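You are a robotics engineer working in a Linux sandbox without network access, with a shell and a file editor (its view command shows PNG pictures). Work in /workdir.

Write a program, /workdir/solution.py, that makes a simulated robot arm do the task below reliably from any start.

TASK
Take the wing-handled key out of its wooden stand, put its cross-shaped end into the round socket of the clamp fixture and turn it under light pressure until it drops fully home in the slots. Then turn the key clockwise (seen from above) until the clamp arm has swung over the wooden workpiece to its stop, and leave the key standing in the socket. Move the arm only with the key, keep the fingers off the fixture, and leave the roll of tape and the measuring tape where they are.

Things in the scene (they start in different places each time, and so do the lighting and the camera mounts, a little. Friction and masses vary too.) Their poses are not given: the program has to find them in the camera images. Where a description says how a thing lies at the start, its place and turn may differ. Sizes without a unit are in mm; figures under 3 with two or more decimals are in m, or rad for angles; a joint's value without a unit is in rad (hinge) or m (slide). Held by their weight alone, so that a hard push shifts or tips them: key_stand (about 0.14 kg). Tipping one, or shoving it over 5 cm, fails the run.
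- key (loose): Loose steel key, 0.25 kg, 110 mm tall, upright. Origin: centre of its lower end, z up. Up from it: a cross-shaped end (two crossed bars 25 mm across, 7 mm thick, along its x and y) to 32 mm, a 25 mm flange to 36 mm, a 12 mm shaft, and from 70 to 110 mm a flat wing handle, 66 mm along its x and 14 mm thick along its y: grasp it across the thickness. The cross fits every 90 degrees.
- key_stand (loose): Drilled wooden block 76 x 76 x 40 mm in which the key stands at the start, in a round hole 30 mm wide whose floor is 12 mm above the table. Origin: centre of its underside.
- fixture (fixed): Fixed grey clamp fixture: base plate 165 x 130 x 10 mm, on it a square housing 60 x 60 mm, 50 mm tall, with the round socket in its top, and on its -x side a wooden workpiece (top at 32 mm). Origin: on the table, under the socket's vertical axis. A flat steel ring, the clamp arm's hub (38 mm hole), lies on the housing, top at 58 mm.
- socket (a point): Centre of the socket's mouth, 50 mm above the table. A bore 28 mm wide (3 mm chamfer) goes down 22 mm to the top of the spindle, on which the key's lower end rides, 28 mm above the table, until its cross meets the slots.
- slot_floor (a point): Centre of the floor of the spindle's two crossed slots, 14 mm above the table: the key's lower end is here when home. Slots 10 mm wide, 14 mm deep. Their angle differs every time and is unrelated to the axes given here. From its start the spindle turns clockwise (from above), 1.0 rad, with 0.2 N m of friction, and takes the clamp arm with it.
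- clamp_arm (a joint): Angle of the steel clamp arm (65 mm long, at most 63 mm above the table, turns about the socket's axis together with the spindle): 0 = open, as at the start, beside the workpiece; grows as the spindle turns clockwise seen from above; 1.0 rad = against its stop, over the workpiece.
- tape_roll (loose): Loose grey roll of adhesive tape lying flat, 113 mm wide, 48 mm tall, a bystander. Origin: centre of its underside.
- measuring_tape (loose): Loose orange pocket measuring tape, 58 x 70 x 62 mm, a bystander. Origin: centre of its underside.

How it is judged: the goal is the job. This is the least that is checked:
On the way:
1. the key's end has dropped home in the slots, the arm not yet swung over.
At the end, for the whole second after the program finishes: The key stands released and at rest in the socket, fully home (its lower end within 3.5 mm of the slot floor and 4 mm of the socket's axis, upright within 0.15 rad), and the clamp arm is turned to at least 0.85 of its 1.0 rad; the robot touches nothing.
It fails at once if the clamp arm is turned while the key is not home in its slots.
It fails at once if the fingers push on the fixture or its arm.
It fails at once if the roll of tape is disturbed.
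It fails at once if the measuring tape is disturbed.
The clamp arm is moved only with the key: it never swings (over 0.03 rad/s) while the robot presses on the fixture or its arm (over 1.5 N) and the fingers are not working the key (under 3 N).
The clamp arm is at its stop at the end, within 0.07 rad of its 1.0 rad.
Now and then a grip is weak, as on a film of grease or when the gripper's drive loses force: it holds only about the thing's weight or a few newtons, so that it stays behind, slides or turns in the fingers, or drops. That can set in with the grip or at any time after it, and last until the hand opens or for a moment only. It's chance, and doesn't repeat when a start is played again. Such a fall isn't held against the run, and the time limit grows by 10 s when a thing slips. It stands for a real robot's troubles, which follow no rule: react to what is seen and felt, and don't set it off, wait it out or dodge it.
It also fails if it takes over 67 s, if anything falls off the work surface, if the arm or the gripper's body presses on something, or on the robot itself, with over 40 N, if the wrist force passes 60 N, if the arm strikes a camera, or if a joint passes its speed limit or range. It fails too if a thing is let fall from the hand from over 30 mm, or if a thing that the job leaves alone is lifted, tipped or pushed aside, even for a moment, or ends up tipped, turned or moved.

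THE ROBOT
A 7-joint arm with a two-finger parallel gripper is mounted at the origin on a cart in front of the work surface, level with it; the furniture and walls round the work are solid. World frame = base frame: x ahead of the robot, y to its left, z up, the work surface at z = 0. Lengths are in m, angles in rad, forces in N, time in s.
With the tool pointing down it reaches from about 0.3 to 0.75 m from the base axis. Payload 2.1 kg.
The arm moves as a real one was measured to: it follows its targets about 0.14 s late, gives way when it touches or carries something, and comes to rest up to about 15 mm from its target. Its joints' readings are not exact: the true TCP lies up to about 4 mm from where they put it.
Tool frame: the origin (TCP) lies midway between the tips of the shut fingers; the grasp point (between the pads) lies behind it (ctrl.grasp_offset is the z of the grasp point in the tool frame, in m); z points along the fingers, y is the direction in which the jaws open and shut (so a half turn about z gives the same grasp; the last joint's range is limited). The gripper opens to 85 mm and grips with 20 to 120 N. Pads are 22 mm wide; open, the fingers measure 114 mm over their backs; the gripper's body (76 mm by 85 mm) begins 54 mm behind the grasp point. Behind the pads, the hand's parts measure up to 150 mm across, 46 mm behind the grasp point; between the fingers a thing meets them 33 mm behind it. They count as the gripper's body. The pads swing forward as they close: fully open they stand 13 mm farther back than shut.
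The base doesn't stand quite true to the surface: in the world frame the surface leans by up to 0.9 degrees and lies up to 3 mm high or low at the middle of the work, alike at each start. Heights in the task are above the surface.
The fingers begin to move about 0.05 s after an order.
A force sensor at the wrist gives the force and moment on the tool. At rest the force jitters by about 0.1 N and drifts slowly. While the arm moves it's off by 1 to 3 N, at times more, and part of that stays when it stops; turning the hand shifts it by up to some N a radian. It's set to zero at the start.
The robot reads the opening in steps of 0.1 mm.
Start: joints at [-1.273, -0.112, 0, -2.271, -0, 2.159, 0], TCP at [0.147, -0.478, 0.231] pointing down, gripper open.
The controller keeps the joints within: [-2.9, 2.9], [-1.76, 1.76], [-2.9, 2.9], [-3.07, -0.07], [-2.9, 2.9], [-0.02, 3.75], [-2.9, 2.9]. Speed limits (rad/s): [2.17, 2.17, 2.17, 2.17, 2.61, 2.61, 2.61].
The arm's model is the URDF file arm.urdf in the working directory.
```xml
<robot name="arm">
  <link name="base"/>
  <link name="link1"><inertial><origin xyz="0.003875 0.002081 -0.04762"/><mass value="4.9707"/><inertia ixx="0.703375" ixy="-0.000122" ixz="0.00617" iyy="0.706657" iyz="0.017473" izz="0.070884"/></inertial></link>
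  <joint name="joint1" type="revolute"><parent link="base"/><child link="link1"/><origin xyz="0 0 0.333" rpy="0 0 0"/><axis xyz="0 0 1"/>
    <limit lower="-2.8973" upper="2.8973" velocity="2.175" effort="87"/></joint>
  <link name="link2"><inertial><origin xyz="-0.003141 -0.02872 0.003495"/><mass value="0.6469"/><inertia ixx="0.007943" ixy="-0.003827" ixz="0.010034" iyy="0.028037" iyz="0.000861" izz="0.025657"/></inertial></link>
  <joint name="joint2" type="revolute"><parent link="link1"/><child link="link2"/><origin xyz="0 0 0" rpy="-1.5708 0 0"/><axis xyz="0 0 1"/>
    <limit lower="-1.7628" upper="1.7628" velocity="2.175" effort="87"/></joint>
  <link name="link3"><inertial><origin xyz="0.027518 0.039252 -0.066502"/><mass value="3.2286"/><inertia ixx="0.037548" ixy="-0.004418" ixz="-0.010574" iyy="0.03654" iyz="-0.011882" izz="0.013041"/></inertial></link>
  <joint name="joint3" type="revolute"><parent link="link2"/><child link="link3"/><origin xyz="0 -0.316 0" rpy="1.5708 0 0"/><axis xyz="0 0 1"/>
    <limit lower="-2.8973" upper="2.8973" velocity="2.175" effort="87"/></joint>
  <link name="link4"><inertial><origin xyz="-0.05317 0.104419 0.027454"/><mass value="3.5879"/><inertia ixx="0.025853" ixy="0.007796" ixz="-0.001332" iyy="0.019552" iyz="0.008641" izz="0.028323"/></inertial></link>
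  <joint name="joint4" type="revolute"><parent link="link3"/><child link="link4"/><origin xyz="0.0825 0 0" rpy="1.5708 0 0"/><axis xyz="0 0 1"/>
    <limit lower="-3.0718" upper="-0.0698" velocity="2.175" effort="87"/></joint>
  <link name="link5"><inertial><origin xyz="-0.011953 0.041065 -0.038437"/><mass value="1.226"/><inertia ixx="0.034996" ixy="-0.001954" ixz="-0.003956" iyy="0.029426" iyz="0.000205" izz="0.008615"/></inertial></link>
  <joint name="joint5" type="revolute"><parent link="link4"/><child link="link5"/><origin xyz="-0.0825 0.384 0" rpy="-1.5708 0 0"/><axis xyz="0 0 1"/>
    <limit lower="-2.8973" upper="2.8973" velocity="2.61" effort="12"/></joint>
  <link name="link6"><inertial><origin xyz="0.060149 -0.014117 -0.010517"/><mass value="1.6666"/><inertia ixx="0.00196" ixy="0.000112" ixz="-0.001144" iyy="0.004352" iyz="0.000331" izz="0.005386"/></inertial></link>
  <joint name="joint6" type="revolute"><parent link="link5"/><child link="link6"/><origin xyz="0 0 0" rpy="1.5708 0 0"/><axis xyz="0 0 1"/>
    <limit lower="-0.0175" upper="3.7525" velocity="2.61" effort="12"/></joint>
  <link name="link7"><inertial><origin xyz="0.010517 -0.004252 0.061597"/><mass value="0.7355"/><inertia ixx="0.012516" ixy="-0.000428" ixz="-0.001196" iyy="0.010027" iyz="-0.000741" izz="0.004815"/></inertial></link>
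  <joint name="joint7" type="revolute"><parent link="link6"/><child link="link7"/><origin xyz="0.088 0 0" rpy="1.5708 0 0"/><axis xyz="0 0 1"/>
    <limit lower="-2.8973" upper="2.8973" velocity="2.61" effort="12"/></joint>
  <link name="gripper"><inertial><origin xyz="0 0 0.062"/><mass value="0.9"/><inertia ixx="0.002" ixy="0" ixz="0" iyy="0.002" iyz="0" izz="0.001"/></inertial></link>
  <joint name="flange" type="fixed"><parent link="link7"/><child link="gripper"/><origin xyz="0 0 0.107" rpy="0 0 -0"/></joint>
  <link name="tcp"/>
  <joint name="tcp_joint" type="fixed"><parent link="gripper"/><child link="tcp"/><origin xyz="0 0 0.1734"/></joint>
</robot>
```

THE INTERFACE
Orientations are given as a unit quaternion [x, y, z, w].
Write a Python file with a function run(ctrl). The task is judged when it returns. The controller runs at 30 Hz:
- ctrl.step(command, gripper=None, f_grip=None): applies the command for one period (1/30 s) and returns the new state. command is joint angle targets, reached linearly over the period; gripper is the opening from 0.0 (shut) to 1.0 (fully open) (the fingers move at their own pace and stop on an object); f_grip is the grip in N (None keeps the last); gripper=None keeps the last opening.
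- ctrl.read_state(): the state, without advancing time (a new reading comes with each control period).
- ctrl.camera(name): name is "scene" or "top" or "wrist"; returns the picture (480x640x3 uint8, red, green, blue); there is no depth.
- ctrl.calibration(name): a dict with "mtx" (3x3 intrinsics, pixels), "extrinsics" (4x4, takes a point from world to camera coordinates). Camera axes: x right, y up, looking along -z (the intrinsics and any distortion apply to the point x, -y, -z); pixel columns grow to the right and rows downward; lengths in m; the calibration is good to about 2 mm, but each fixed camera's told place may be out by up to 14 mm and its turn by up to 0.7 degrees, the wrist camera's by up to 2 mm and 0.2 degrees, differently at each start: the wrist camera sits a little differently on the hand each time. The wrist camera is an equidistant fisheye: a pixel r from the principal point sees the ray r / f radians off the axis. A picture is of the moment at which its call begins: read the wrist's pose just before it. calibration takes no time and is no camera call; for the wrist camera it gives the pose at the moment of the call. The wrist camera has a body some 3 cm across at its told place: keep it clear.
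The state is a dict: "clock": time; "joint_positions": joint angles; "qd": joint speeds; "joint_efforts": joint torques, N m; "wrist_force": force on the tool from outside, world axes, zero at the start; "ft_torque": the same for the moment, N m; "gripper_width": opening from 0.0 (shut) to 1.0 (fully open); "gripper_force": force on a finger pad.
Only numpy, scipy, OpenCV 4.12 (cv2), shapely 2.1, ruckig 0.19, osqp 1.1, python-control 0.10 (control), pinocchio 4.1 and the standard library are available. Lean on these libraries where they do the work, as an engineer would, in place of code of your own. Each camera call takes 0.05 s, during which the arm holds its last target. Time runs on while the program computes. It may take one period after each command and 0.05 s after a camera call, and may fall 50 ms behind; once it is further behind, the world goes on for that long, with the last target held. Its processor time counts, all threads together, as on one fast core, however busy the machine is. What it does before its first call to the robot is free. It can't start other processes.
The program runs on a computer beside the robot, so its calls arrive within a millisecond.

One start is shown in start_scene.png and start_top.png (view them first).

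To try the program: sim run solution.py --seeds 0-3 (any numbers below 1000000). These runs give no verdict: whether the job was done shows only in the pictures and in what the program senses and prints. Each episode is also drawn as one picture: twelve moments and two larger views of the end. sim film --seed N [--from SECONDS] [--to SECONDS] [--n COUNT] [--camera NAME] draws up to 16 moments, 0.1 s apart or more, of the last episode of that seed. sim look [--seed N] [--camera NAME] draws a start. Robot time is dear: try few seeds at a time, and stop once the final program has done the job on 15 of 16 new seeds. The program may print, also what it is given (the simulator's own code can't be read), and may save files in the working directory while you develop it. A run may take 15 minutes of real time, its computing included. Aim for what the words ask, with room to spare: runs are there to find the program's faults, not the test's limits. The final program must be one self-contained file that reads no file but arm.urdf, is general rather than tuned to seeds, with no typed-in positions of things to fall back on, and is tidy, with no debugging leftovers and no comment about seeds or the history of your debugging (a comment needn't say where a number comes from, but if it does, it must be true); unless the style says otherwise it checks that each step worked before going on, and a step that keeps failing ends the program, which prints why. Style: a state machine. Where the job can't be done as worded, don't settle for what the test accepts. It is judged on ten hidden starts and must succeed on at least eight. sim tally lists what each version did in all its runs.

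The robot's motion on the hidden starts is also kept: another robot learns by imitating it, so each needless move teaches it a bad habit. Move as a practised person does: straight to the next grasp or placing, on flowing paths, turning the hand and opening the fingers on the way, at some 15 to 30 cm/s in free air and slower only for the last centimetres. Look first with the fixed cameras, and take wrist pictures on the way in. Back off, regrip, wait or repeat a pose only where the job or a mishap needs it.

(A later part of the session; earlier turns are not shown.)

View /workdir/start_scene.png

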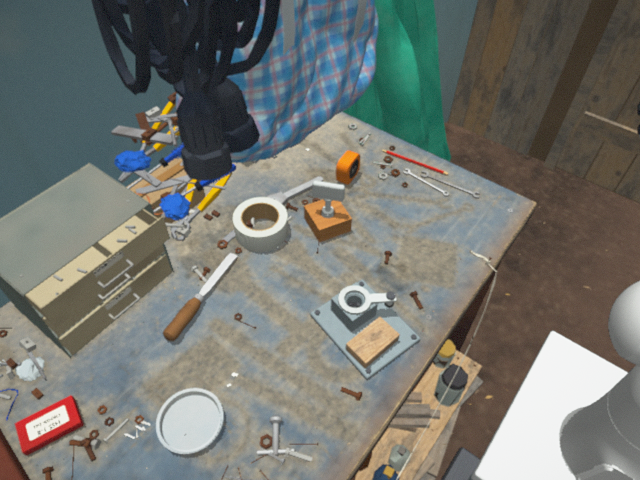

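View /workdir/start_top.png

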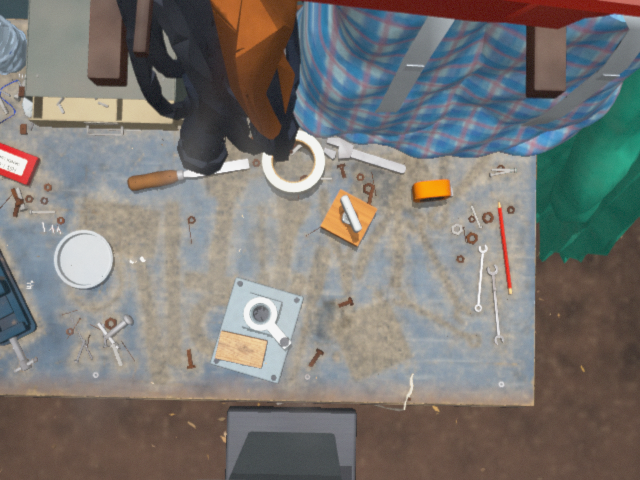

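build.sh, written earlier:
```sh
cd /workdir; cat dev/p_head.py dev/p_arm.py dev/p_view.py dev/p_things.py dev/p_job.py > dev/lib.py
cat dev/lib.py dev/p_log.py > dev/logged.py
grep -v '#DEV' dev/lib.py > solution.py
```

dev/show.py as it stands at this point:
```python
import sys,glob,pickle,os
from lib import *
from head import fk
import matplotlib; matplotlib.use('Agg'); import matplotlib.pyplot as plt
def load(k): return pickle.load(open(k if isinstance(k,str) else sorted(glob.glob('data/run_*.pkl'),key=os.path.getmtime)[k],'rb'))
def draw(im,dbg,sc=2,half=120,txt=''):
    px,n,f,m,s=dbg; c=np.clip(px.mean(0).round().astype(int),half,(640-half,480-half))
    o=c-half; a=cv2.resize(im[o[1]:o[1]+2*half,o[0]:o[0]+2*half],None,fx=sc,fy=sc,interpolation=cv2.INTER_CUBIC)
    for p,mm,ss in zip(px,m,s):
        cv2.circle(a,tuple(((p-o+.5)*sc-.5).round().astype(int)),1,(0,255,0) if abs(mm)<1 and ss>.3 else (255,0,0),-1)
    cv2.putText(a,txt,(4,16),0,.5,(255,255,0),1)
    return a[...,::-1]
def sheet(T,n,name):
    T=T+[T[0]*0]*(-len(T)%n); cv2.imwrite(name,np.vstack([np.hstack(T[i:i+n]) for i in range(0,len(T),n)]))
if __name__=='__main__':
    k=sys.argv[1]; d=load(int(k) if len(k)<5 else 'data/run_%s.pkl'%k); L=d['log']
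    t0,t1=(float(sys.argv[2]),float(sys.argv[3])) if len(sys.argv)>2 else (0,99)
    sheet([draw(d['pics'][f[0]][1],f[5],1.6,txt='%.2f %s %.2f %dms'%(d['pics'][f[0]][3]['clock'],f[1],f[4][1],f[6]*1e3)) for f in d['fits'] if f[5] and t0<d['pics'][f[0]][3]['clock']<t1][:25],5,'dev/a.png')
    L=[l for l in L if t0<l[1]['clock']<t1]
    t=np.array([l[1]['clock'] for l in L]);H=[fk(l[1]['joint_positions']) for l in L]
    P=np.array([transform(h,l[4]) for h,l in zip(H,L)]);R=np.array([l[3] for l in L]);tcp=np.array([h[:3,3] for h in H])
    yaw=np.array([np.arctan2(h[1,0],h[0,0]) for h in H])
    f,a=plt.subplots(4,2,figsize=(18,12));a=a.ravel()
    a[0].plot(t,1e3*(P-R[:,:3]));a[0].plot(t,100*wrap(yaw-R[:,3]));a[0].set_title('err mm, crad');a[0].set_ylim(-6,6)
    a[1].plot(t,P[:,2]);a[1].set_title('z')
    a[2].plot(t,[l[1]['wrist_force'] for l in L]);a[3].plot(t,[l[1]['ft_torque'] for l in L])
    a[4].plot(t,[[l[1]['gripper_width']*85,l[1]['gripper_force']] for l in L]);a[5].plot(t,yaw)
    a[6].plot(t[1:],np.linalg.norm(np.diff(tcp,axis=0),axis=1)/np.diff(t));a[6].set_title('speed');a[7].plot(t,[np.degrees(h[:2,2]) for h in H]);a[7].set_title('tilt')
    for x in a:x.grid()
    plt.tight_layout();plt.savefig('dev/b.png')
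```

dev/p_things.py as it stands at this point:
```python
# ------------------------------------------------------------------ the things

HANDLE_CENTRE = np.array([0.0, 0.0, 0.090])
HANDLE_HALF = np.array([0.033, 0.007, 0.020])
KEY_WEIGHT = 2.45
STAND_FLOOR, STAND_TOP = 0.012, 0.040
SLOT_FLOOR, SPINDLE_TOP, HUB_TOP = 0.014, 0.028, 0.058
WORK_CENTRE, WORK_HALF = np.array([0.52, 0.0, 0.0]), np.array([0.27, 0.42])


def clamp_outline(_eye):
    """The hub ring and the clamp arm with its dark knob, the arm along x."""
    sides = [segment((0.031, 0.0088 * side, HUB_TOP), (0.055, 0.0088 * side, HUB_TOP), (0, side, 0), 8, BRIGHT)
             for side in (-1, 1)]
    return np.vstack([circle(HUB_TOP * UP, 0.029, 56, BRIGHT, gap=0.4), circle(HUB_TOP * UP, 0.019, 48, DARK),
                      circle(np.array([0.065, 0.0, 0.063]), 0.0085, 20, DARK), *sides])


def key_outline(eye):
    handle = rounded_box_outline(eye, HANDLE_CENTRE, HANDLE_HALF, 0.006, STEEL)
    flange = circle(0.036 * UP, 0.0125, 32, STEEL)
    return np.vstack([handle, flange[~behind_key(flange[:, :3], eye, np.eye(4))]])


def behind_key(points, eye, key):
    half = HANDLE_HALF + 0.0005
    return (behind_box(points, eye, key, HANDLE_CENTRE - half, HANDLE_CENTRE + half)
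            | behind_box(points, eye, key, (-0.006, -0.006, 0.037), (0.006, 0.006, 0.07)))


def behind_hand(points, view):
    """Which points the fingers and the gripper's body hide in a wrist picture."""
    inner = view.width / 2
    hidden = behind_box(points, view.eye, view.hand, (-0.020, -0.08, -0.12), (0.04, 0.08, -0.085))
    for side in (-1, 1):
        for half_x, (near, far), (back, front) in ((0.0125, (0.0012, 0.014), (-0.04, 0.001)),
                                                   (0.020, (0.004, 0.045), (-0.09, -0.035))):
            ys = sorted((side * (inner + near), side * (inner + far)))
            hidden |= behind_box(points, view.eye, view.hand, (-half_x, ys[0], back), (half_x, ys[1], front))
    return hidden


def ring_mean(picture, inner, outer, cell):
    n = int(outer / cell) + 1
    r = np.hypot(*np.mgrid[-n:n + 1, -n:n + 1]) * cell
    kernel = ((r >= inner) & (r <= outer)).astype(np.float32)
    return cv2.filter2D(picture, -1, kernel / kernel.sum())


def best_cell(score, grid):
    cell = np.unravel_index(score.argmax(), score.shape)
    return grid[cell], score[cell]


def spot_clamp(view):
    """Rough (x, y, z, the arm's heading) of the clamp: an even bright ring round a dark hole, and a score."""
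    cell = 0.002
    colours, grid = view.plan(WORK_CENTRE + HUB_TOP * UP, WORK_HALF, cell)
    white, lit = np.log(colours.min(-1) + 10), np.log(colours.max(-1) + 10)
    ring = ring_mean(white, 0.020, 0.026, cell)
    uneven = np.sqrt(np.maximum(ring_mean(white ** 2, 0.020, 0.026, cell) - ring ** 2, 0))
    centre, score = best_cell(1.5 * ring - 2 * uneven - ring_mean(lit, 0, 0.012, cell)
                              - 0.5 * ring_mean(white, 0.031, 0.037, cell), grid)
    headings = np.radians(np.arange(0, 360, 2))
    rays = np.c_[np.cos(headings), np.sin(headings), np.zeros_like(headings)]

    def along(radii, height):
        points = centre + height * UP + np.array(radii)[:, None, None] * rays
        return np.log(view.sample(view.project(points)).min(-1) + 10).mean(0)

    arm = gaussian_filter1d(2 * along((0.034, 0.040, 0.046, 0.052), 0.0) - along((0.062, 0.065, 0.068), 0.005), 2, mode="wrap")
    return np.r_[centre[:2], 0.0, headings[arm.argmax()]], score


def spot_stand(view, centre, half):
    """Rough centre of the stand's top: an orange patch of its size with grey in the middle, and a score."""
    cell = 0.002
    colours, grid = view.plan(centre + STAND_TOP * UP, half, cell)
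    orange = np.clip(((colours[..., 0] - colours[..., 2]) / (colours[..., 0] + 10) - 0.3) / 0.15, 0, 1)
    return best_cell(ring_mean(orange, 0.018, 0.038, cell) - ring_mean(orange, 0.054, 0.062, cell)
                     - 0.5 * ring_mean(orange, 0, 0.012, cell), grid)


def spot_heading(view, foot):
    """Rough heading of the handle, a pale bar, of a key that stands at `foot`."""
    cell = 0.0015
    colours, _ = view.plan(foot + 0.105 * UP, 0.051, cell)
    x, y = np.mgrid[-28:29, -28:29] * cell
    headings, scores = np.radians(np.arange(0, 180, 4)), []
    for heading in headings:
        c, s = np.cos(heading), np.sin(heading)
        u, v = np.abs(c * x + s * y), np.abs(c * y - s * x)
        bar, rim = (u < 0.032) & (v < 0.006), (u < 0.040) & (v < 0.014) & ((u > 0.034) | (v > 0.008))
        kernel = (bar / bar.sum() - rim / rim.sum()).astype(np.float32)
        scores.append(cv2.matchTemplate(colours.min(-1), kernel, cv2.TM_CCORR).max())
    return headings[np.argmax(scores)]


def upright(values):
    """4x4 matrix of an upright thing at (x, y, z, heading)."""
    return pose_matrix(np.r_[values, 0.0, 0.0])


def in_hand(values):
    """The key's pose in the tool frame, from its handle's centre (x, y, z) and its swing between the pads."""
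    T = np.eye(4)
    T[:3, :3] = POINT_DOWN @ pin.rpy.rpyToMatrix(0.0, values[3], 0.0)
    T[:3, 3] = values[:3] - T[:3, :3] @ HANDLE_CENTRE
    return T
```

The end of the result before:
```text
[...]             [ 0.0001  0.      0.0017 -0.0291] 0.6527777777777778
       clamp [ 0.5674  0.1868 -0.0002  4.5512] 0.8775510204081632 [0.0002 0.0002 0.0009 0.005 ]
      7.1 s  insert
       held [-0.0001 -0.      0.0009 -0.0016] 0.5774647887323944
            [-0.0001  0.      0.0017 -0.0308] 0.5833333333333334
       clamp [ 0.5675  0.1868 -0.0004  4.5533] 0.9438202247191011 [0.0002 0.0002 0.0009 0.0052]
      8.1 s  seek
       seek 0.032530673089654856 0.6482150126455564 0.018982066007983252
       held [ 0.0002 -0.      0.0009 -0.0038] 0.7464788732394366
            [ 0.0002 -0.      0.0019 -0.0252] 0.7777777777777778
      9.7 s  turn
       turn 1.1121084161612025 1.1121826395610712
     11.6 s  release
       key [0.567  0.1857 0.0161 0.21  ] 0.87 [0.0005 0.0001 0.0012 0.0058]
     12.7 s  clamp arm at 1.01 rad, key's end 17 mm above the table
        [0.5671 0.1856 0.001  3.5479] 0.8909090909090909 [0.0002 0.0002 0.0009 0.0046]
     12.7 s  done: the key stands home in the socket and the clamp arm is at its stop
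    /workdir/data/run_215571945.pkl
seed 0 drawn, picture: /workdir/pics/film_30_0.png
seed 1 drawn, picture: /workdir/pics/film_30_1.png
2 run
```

```bash
cd /workdir; python3 dev/show.py 215571945 0 14
```

View /workdir/dev/a.png

View /workdir/dev/b.png

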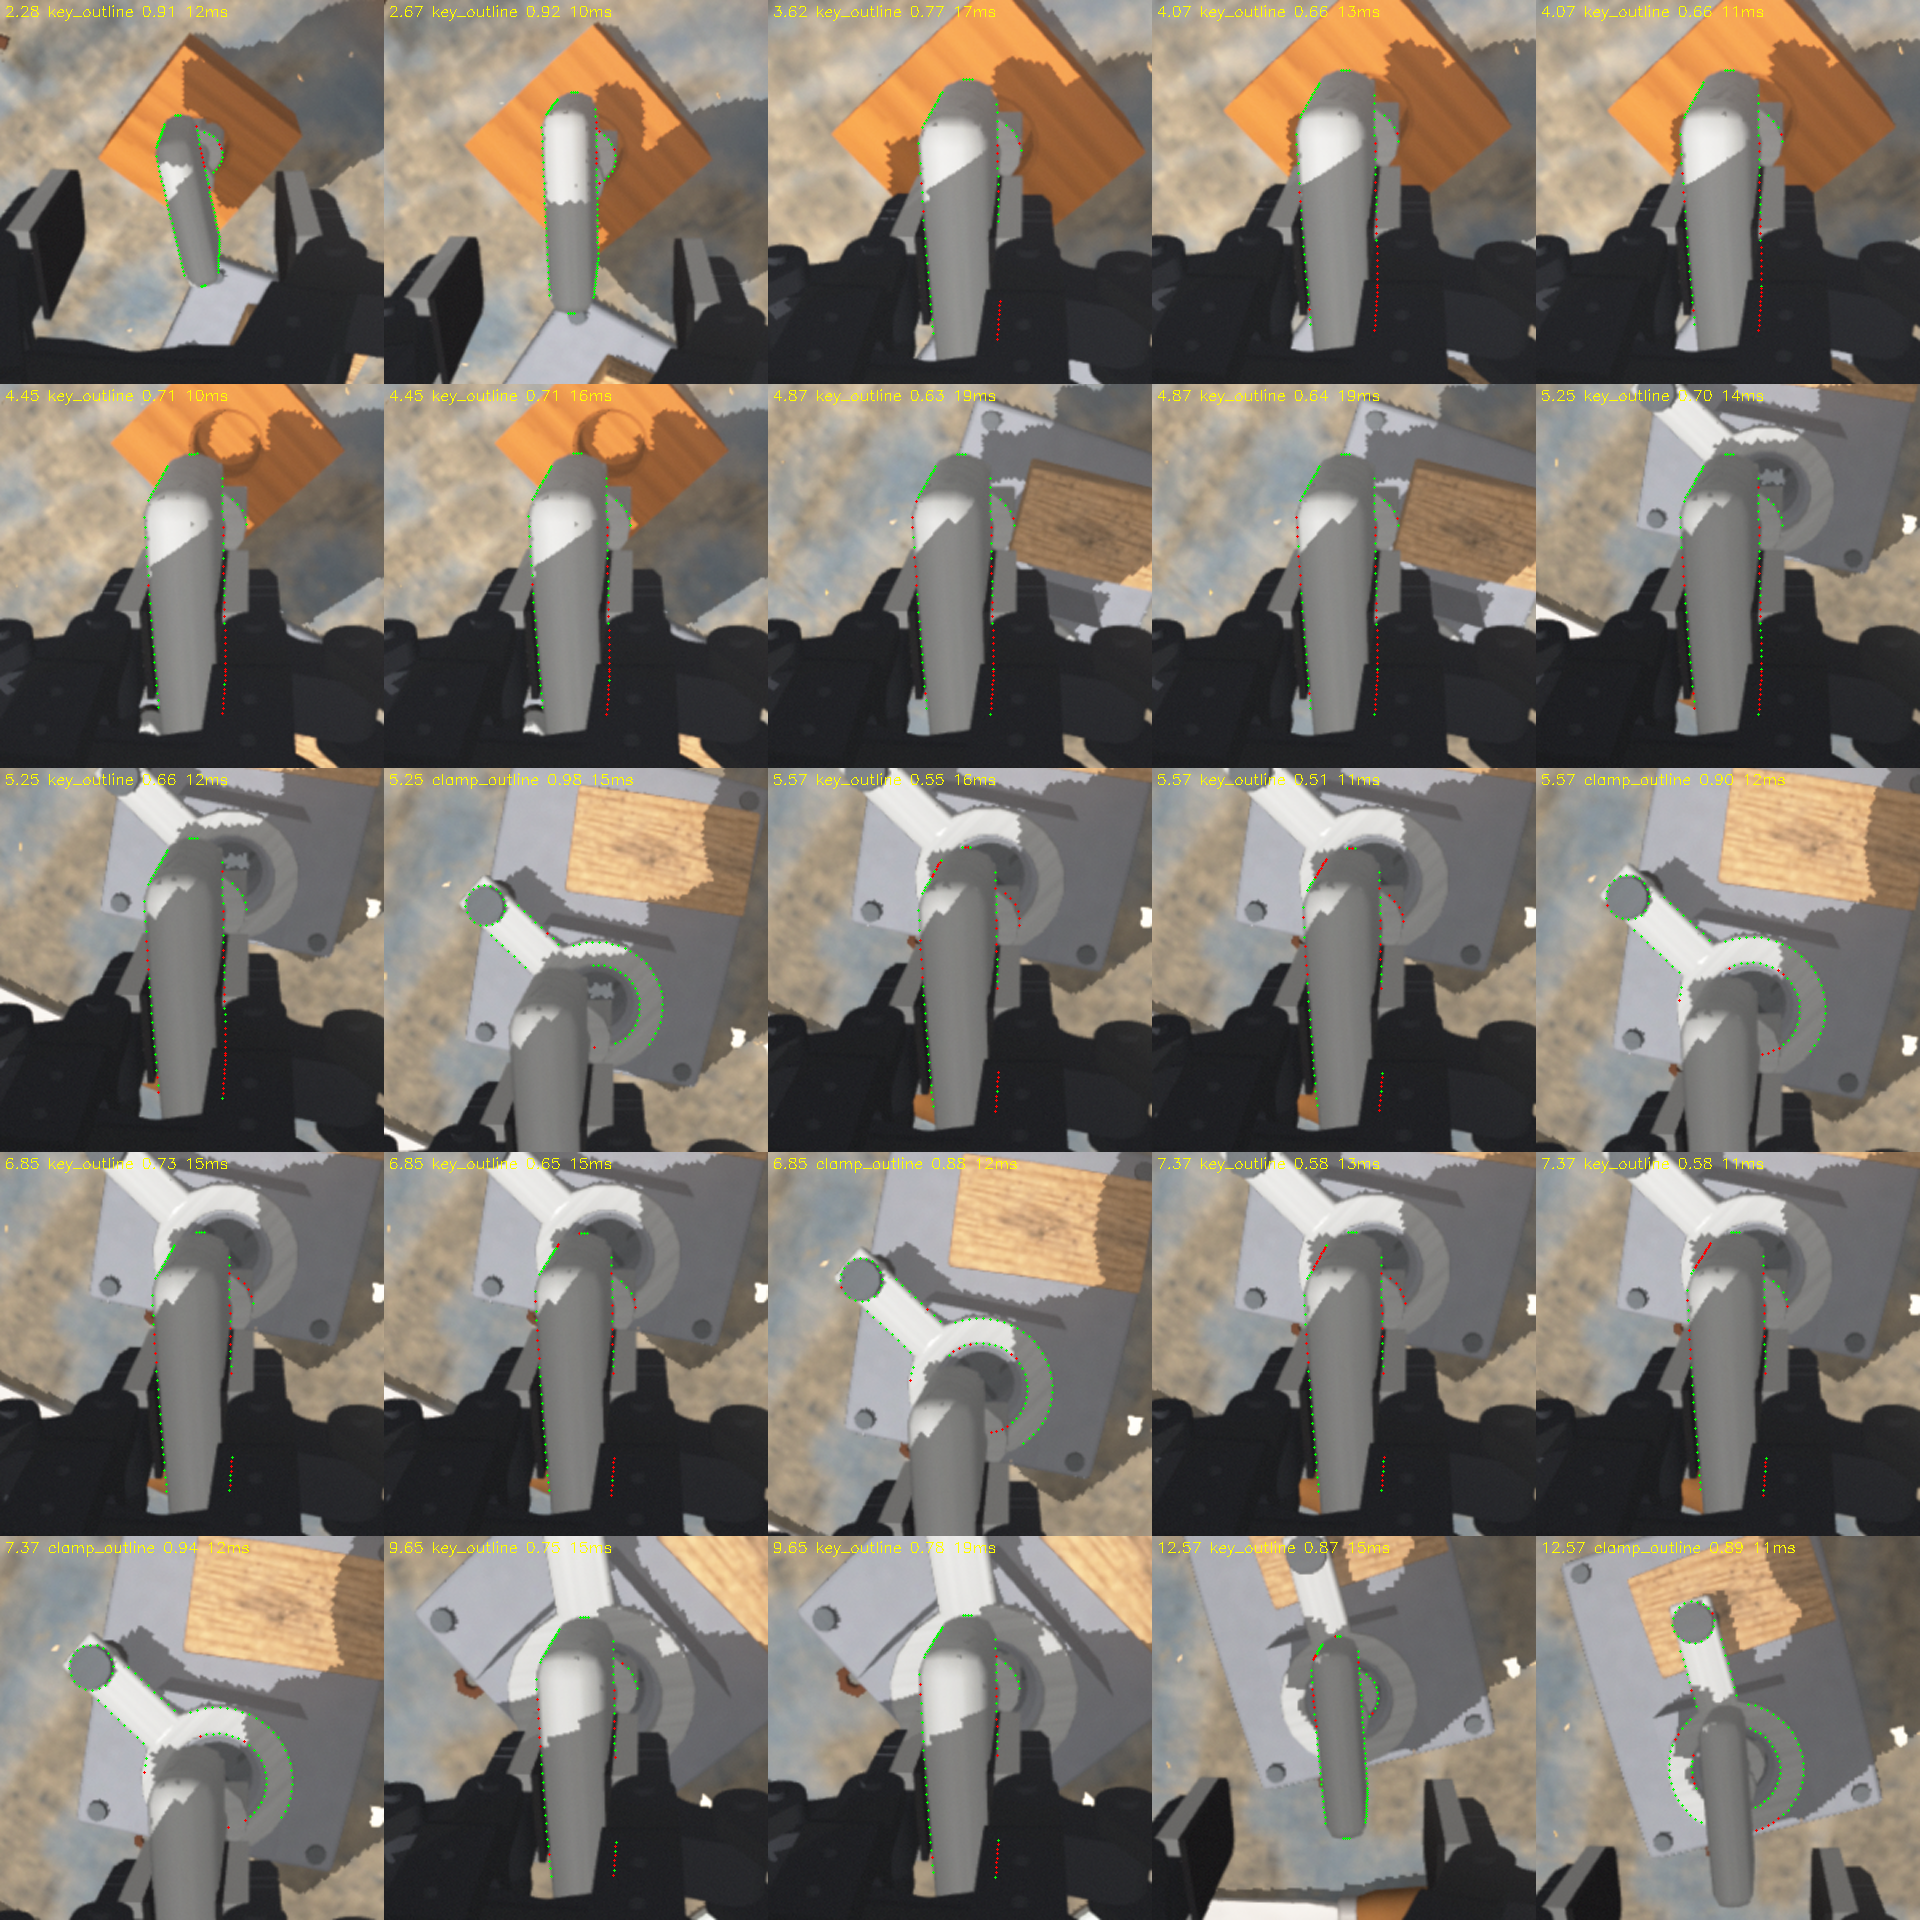

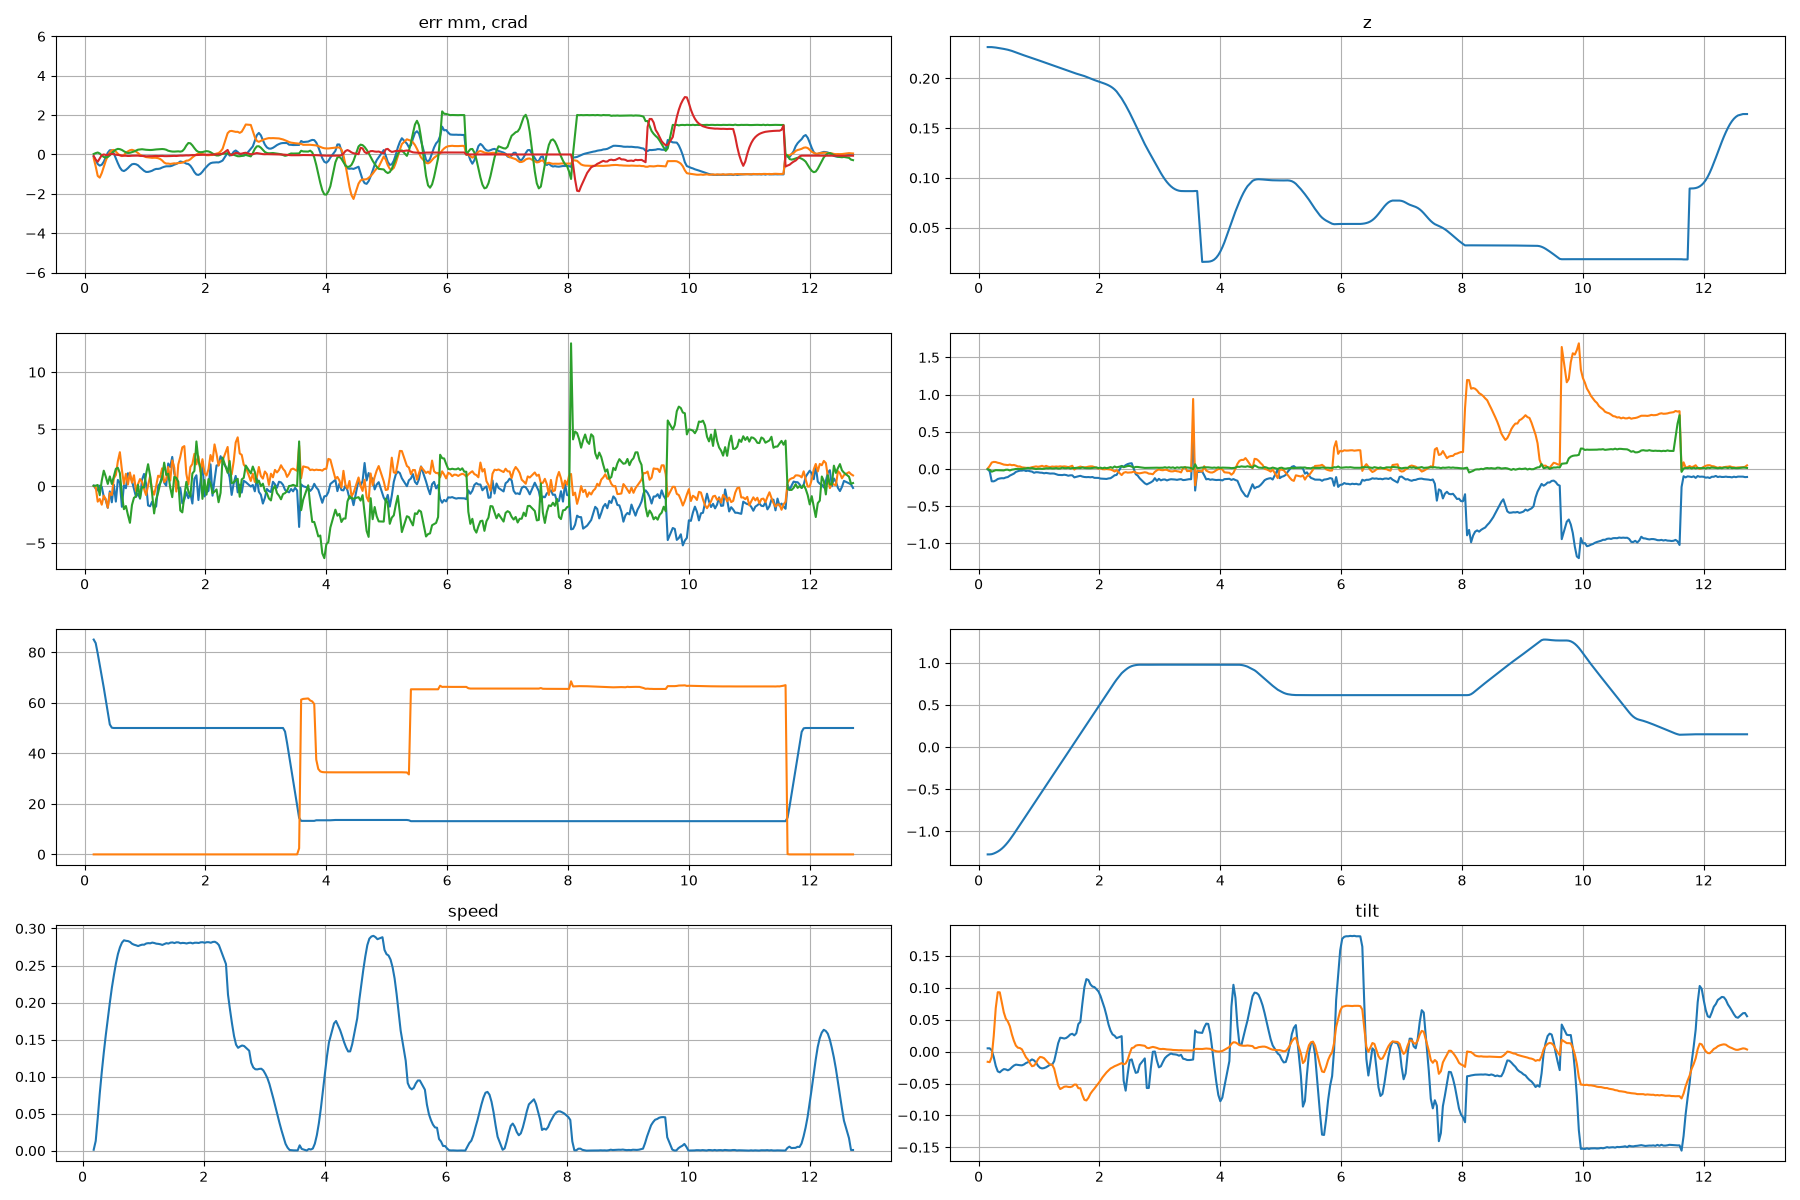

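```bash
cd /workdir; cat > dev/sig.py <<'E'
from show import *
d=load('data/run_%s.pkl'%sys.argv[1])
for l in d['log']:
    s=l[1]
    if float(sys.argv[2])<s['clock']<float(sys.argv[3]): print('%.2f w=%.2f gf=%.1f z=%.4f'%(s['clock'],s['gripper_width']*85,s['gripper_force'],fk(s['joint_positions'])[2,3]),s['wrist_force'].round(1),s['ft_torque'].round(2))
E
python3 dev/sig.py 215591346 4.3 5.4; python3 dev/sig.py 215591346 6.5 7.1;  python3 dev/sig.py 215571945 3.5 4.2
python3 - <<'E'
s=open('dev/p_things.py').read()
a=s.index('def key_outline');b=s.index('def ring_mean')
s=s[:a]+'''def key_outline(eye):
    """The handle's silhouette, and what it leaves in sight of the flange and the cross."""
    handle = rounded_box_outline(eye, HANDLE_CENTRE, HANDLE_HALF, HANDLE_ROUNDING, STEEL)
    flange = circle(0.036 * UP, 0.0125, 32, STEEL)
    cross = np.vstack([rounded_box_outline(eye, 0.016 * UP, half, 0.0005, STEEL, spacing)
                       for half, spacing in (((0.0035, 0.0125, 0.016), 0.0012), )])
    cross = cross[(cross[:, Z] < 0.012) & (np.abs(cross[:, Y]) > 0.005)]
    through_flange = cross[:, :2] + (eye[:2] - cross[:, :2]) * ((0.034 - cross[:, 2:3]) / (eye[Z] - cross[:, 2:3]))
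    lower = np.vstack([flange, cross[np.linalg.norm(through_flange, axis=1) > 0.0135]])
    return np.vstack([handle, lower[~behind_key(lower[:, :3], eye, np.eye(4))]])


def behind_key(points, eye, key):
    return (behind_box(points, eye, key, HANDLE_CENTRE - HANDLE_HALF, HANDLE_CENTRE + HANDLE_HALF)
            | behind_box(points, eye, key, (-0.006, -0.006, 0.037), (0.006, 0.006, 0.07)))


def behind_hand(points, view):
    """Which points the fingers and the gripper's body hide in a wrist picture (the camera is on the tool's -y side)."""
    w = view.width / 2
    boxes = [((-0.020, -0.08, -0.12), (0.04, 0.08, -0.085)),
             ((-0.0125, w + 0.002, -0.04), (0.0125, w + 0.014, 0.001)),
             ((-0.0125, -w - 0.014, -0.04), (0.0125, 0.002 - w, 0.001)),
             ((-0.020, w + 0.004, -0.09), (0.020, w + 0.045, -0.035)),
             ((-0.020, -w - 0.045, -0.09), (0.020, -w, -0.035))]
    return np.any([behind_box(points, view.eye, view.hand, *box) for box in boxes], 0)


'''+s[b:]
s=s.replace("KEY_WEIGHT =","HANDLE_ROUNDING = 0.006\nKEY_WEIGHT =")
open('dev/p_things.py','w').write(s)
E
sh dev/build.sh
cat > dev/cal.py <<'E'
from show import *
import lib
runs=[load(k) for k in range(3)]
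def view(d,i):
    n,im,c,st=d['pics'][i]; return View(im,c,fk(st['joint_positions']),st['gripper_width']*.085)
T=[]
for r in (0.005,0.006,0.0065,0.0069):
  lib.HANDLE_ROUNDING=r;print(r)
  for d in runs:
    seen=set();A=[];B=[]
    for f in d['fits']:
        if f[1]!='key_outline' or f[0] in seen: continue
        seen.add(f[0]);v=view(d,f[0])
        if v.width>0.02:
            x,s,e=lib.fit_outline(v,key_outline,lambda p:pose_matrix(p),np.r_[f[4][0],0,0],[.001,.001,.003,.02,.02,.001],lambda p:behind_hand(p,v)); A.append([x[2]*1e3,x[4]*1e3,s,np.abs(lib.DBG[3]).clip(0,1).mean()])
        else:
            x,s,e=lib.fit_outline(v,key_outline,lambda h:v.hand@in_hand(h),[0,0,-.018,0],[.001,.001,.004,.03],lambda p:behind_hand(p,v)); B.append([*(x*1e3),s,np.abs(lib.DBG[3]).clip(0,1).mean()])
        if r==.006 and len(seen) in (1,2,3,6,9): T.append(draw(v.image,lib.DBG,1.6))
    print(np.round(A,2).tolist());print('   ',np.median(B,0).round(2),np.std(B,0).round(2))
sheet(T,5,'dev/a.png')
E
python3 dev/cal.py
```

View /workdir/dev/a.png

```text
4.31 w=29.36 gf=0.0 z=0.0854 [-0.4  0.1 -0.4] [-0.04  0.05  0.  ]
4.34 w=24.31 gf=0.0 z=0.0854 [-0.7 -0.  -0.2] [-0.05  0.05  0.  ]
4.38 w=19.38 gf=0.0 z=0.0853 [-0.7  0.3 -0.1] [-0.05  0.06  0.  ]
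4.41 w=14.45 gf=1.0 z=0.0853 [0.  1.8 2.6] [ 0.34 -0.16 -0.05]
4.44 w=13.27 gf=60.9 z=0.0856 [ 0.2 -0.9 -1.2] [-0.36 -0.16  0.04]
4.47 w=13.27 gf=61.5 z=0.0854 [-0.2  0.8  1.9] [ 0.03 -0.06 -0.01]
4.56 w=13.27 gf=61.3 z=0.0854 [-0.3  0.3  1.3] [-0.09  0.05  0.  ]
4.59 w=13.27 gf=61.2 z=0.0855 [-0.2  0.2 -1. ] [-0.01 -0.    0.01]
4.62 w=13.27 gf=60.3 z=0.0856 [-0.5 -0.2 -2.2] [-0.11  0.07  0.01]
4.66 w=13.27 gf=60.3 z=0.0858 [-0.5 -0.3 -2.7] [-0.08  0.07  0.01]
4.69 w=13.62 gf=24.7 z=0.0861 [-0.8 -0.3 -2.8] [-0.03  0.06  0.01]
4.72 w=13.86 gf=10.1 z=0.0868 [-0.3  0.2 -2.1] [-0.01  0.05 -0.  ]
4.76 w=13.86 gf=7.6 z=0.0883 [-0.9 -0.5 -2. ] [-0.06  0.07  0.  ]
4.79 w=13.86 gf=6.9 z=0.0906 [-1.  -0.3 -2.5] [-0.05  0.09  0.  ]
4.83 w=13.86 gf=6.2 z=0.0937 [-0.5 -0.1 -2.8] [-0.07  0.09 -0.  ]
4.86 w=13.86 gf=5.4 z=0.0976 [-0.1 -1.  -2. ] [-0.1   0.11  0.01]
4.89 w=13.86 gf=4.6 z=0.1022 [-0.4 -0.5 -0.8] [-0.1   0.11  0.  ]
4.92 w=13.86 gf=3.9 z=0.1073 [-0.2  0.2 -0.4] [-0.07  0.08  0.01]
5.01 w=13.62 gf=5.7 z=0.1214 [ 0.7 -0.7  0.2] [-0.03  0.05  0.01]
5.04 w=9.87 gf=0.0 z=0.1265 [-0.8 -0.7  1. ] [-0.05  0.05  0.  ]
5.08 w=4.58 gf=0.0 z=0.1303 [-0.9 -0.9  1.8] [-0.1   0.12 -0.  ]
5.11 w=0.59 gf=0.0 z=0.1320 [-1.2 -0.1  3.9] [-0.05 -0.02  0.02]
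5.14 w=0.00 gf=0.0 z=0.1314 [-1.3 -0.3  1.2] [-0.   -0.05  0.01]
5.17 w=0.00 gf=0.0 z=0.1287 [-0.7 -1.9  0.9] [-0.06  0.01  0.  ]
5.21 w=0.00 gf=0.0 z=0.1249 [-0.3 -1.5 -0.6] [-0.06  0.09 -0.  ]
5.24 w=0.00 gf=12.5 z=0.1224 [-0.  -1.8 22. ] [-0.16  0.16  0.03]
5.28 w=0.00 gf=0.0 z=0.1235 [1.2 0.1 2. ] [ 0.09 -0.34  0.04]
5.31 w=1.41 gf=1.5 z=0.1233 [-0.6 -0.4  1.9] [ 0.07  0.19 -0.02]
5.34 w=5.87 gf=2.5 z=0.1232 [-1.8 -0.   4.1] [-0.02  0.32 -0.  ]
5.38 w=10.81 gf=0.0 z=0.1236 [-1.5  0.1  0.1] [-0.12  0.23 -0.  ]
6.53 w=24.31 gf=0.0 z=0.0832 [-0.7 -0.  -0.2] [-0.05  0.06  0.01]
6.56 w=19.38 gf=2.0 z=0.0832 [-1.7 -2.7  1.3] [-0.82  0.31  0.01]
6.59 w=14.80 gf=41.5 z=0.0833 [-0.9 -0.4  2.4] [-0.23  0.18  0.  ]
6.62 w=13.15 gf=110.2 z=0.0835 [-1.5  0.1  3.1] [-0.08  0.36  0.02]
6.71 w=13.15 gf=125.3 z=0.0836 [-0.7 -0.   2.5] [-0.08  0.08  0.01]
6.74 w=13.15 gf=124.7 z=0.0837 [-0.5  0.3 -0.5] [-0.02 -0.02  0.  ]
6.78 w=13.15 gf=124.5 z=0.0837 [-0.6  0.  -2. ] [-0.02  0.06  0.01]
6.81 w=13.15 gf=124.4 z=0.0838 [-0.4 -0.1 -2.8] [-0.04  0.05  0.  ]
6.84 w=13.15 gf=124.4 z=0.0841 [-0.4  0.2 -2.9] [-0.03  0.05  0.01]
6.88 w=13.15 gf=124.4 z=0.0848 [-0.4 -0.  -2.9] [-0.04  0.05  0.01]
6.91 w=13.15 gf=124.4 z=0.0860 [-1.3  0.6 -3.1] [-0.04  0.06  0.  ]
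6.94 w=13.15 gf=124.4 z=0.0878 [-0.8  0.2 -3.5] [-0.06  0.08  0.  ]
6.97 w=13.15 gf=124.4 z=0.0905 [-0.8 -0.1 -3.4] [-0.06  0.1   0.01]
7.01 w=13.15 gf=124.4 z=0.0940 [-1.1 -0.4 -3.3] [-0.06  0.08  0.01]
7.04 w=13.15 gf=124.4 z=0.0982 [-0.7 -0.7 -3.1] [-0.06  0.07  0.  ]
7.08 w=13.15 gf=124.4 z=0.1032 [-0.7  0.  -2.7] [-0.03  0.04  0.  ]
3.52 w=19.38 gf=0.0 z=0.0867 [-0.4  1.3  0. ] [-0.14 -0.03  0.01]
3.55 w=14.45 gf=2.4 z=0.0867 [-3.6  3.6  3.9] [ 0.46  0.94 -0.  ]
3.58 w=13.27 gf=61.3 z=0.0868 [ 0.2  0.7 -2.1] [-0.29 -0.22  0.06]
3.62 w=13.27 gf=61.5 z=0.0868 [-0.   1.7 -1.2] [-0.04 -0.02  0.01]
3.70 w=13.27 gf=61.7 z=0.0868 [-0.1  1.6  0.1] [-0.03 -0.03  0.02]
3.73 w=13.27 gf=60.9 z=0.0868 [-0.4  1.4 -1.7] [-0.08  0.04  0.02]
3.77 w=13.27 gf=60.6 z=0.0869 [-0.2  1.5 -3.1] [-0.14 -0.02  0.02]
3.80 w=13.27 gf=59.5 z=0.0870 [ 0.2  1.4 -3.1] [-0.13 -0.04  0.02]
3.83 w=13.51 gf=37.5 z=0.0872 [-0.1  1.5 -3.7] [-0.14 -0.05  0.02]
3.87 w=13.51 gf=33.8 z=0.0879 [-0.3  1.4 -4.4] [-0.14 -0.05  0.02]
3.90 w=13.51 gf=32.9 z=0.0891 [-0.9  1.4 -4.3] [-0.14 -0.04  0.02]
3.93 w=13.51 gf=32.6 z=0.0910 [-1.5  1.4 -5.9] [-0.15 -0.02  0.02]
3.97 w=13.51 gf=32.5 z=0.0937 [-0.9  1.5 -6.3] [-0.15 -0.    0.02]
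4.00 w=13.51 gf=32.5 z=0.0972 [-0.9  1.5 -5.1] [-0.15  0.    0.02]
4.03 w=13.51 gf=32.5 z=0.1014 [-0.5  2.4 -4.9] [-0.15 -0.01  0.02]
4.07 w=13.51 gf=32.5 z=0.1063 [ 0.2  2.3 -3.6] [-0.14 -0.04  0.02]
4.15 w=13.62 gf=32.5 z=0.1206 [ 0.6  0.7 -2.1] [-0.13 -0.05  0.02]
4.18 w=13.62 gf=32.5 z=0.1264 [-0.4  0.8 -2.6] [-0.15 -0.08  0.01]
0.005
[[15.49, -0.78, 0.79, 0.44], [11.46, 2.55, 0.88, 0.32], [14.68, 9.42, 0.85, 0.36]]
    [  1.8   -0.44 -16.19  -2.17   0.86   0.41] [0.28 0.15 0.93 4.78 0.08 0.08]
[[12.62, 8.82, 0.9, 0.25], [13.9, 8.47, 0.93, 0.22], [14.18, 5.65, 0.77, 0.38]]
    [ -0.22   0.96 -17.08   6.83   0.83   0.32] [ 0.14  0.12  0.89 11.66  0.08  0.05]
[[16.89, 4.79, 0.84, 0.39], [11.82, 4.28, 0.94, 0.29], [11.25, 5.51, 0.8, 0.4], [15.83, 3.99, 0.67, 0.45]]
    [  1.1   -0.22 -14.87  -1.08   0.74   0.45] [0.66 0.41 3.81 7.25 0.11 0.06]
0.006
[[16.19, -0.8, 0.8, 0.46], [12.98, -0.75, 0.9, 0.3], [16.3, 4.67, 0.85, 0.35]]
    [  1.34  -0.32 -16.5   -5.83   0.89   0.39] [0.24 0.13 0.88 4.86 0.07 0.07]
[[14.21, 4.49, 0.89, 0.23], [15.52, 4.92, 0.93, 0.21], [15.61, 3.29, 0.73, 0.39]]
    [ -0.68   1.01 -17.6    3.44   0.85   0.34] [ 0.14  0.12  1.03 12.43  0.1   0.05]
[[18.02, -1.02, 0.87, 0.39], [13.3, 1.69, 0.94, 0.32], [11.55, 0.17, 0.8, 0.38], [17.53, 0.36, 0.7, 0.42]]
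    [  0.67  -0.14 -15.28  -4.98   0.8    0.41] [0.45 0.28 4.86 6.99 0.12 0.04]
0.0065
[[16.73, -1.24, 0.83, 0.45], [13.7, -2.65, 0.88, 0.33], [16.98, 2.82, 0.86, 0.37]]
    [  1.09  -0.3  -16.92  -7.04   0.88   0.39] [0.22 0.1  0.7  5.32 0.08 0.07]
[[15.03, 2.09, 0.91, 0.2], [16.28, 2.79, 0.9, 0.24], [16.25, 2.73, 0.78, 0.42]]
    [ -0.93   1.04 -17.9    1.35   0.84   0.36] [ 0.15  0.12  1.04 12.35  0.08  0.06]
[[18.49, -3.36, 0.86, 0.39], [13.96, -0.3, 0.94, 0.37], [12.04, -1.99, 0.76, 0.41], [18.36, -2.56, 0.71, 0.45]]
    [  0.54  -0.05 -15.32  -5.98   0.79   0.41] [0.54 0.33 4.56 6.89 0.11 0.03]
0.0069
[[15.11, -1.22, 0.78, 0.51], [14.07, -4.12, 0.88, 0.33], [17.61, 1.69, 0.88, 0.39]]
    [  0.83  -0.31 -17.25  -9.94   0.86   0.42] [0.25 0.13 0.86 5.58 0.07 0.06]
[[15.6, 0.29, 0.91, 0.23], [16.82, 0.98, 0.91, 0.25], [16.55, 2.42, 0.79, 0.44]]
    [ -1.09   1.07 -18.1    1.01   0.81   0.4 ] [ 0.18  0.13  1.13 12.11  0.08  0.07]
[[18.81, -5.29, 0.85, 0.39], [13.92, -2.73, 0.9, 0.4], [12.32, -3.35, 0.77, 0.4], [18.83, -4.02, 0.73, 0.46]]
    [  0.39   0.   -15.42  -7.23   0.77   0.41] [0.53 0.32 4.7  6.75 0.09 0.03]
```

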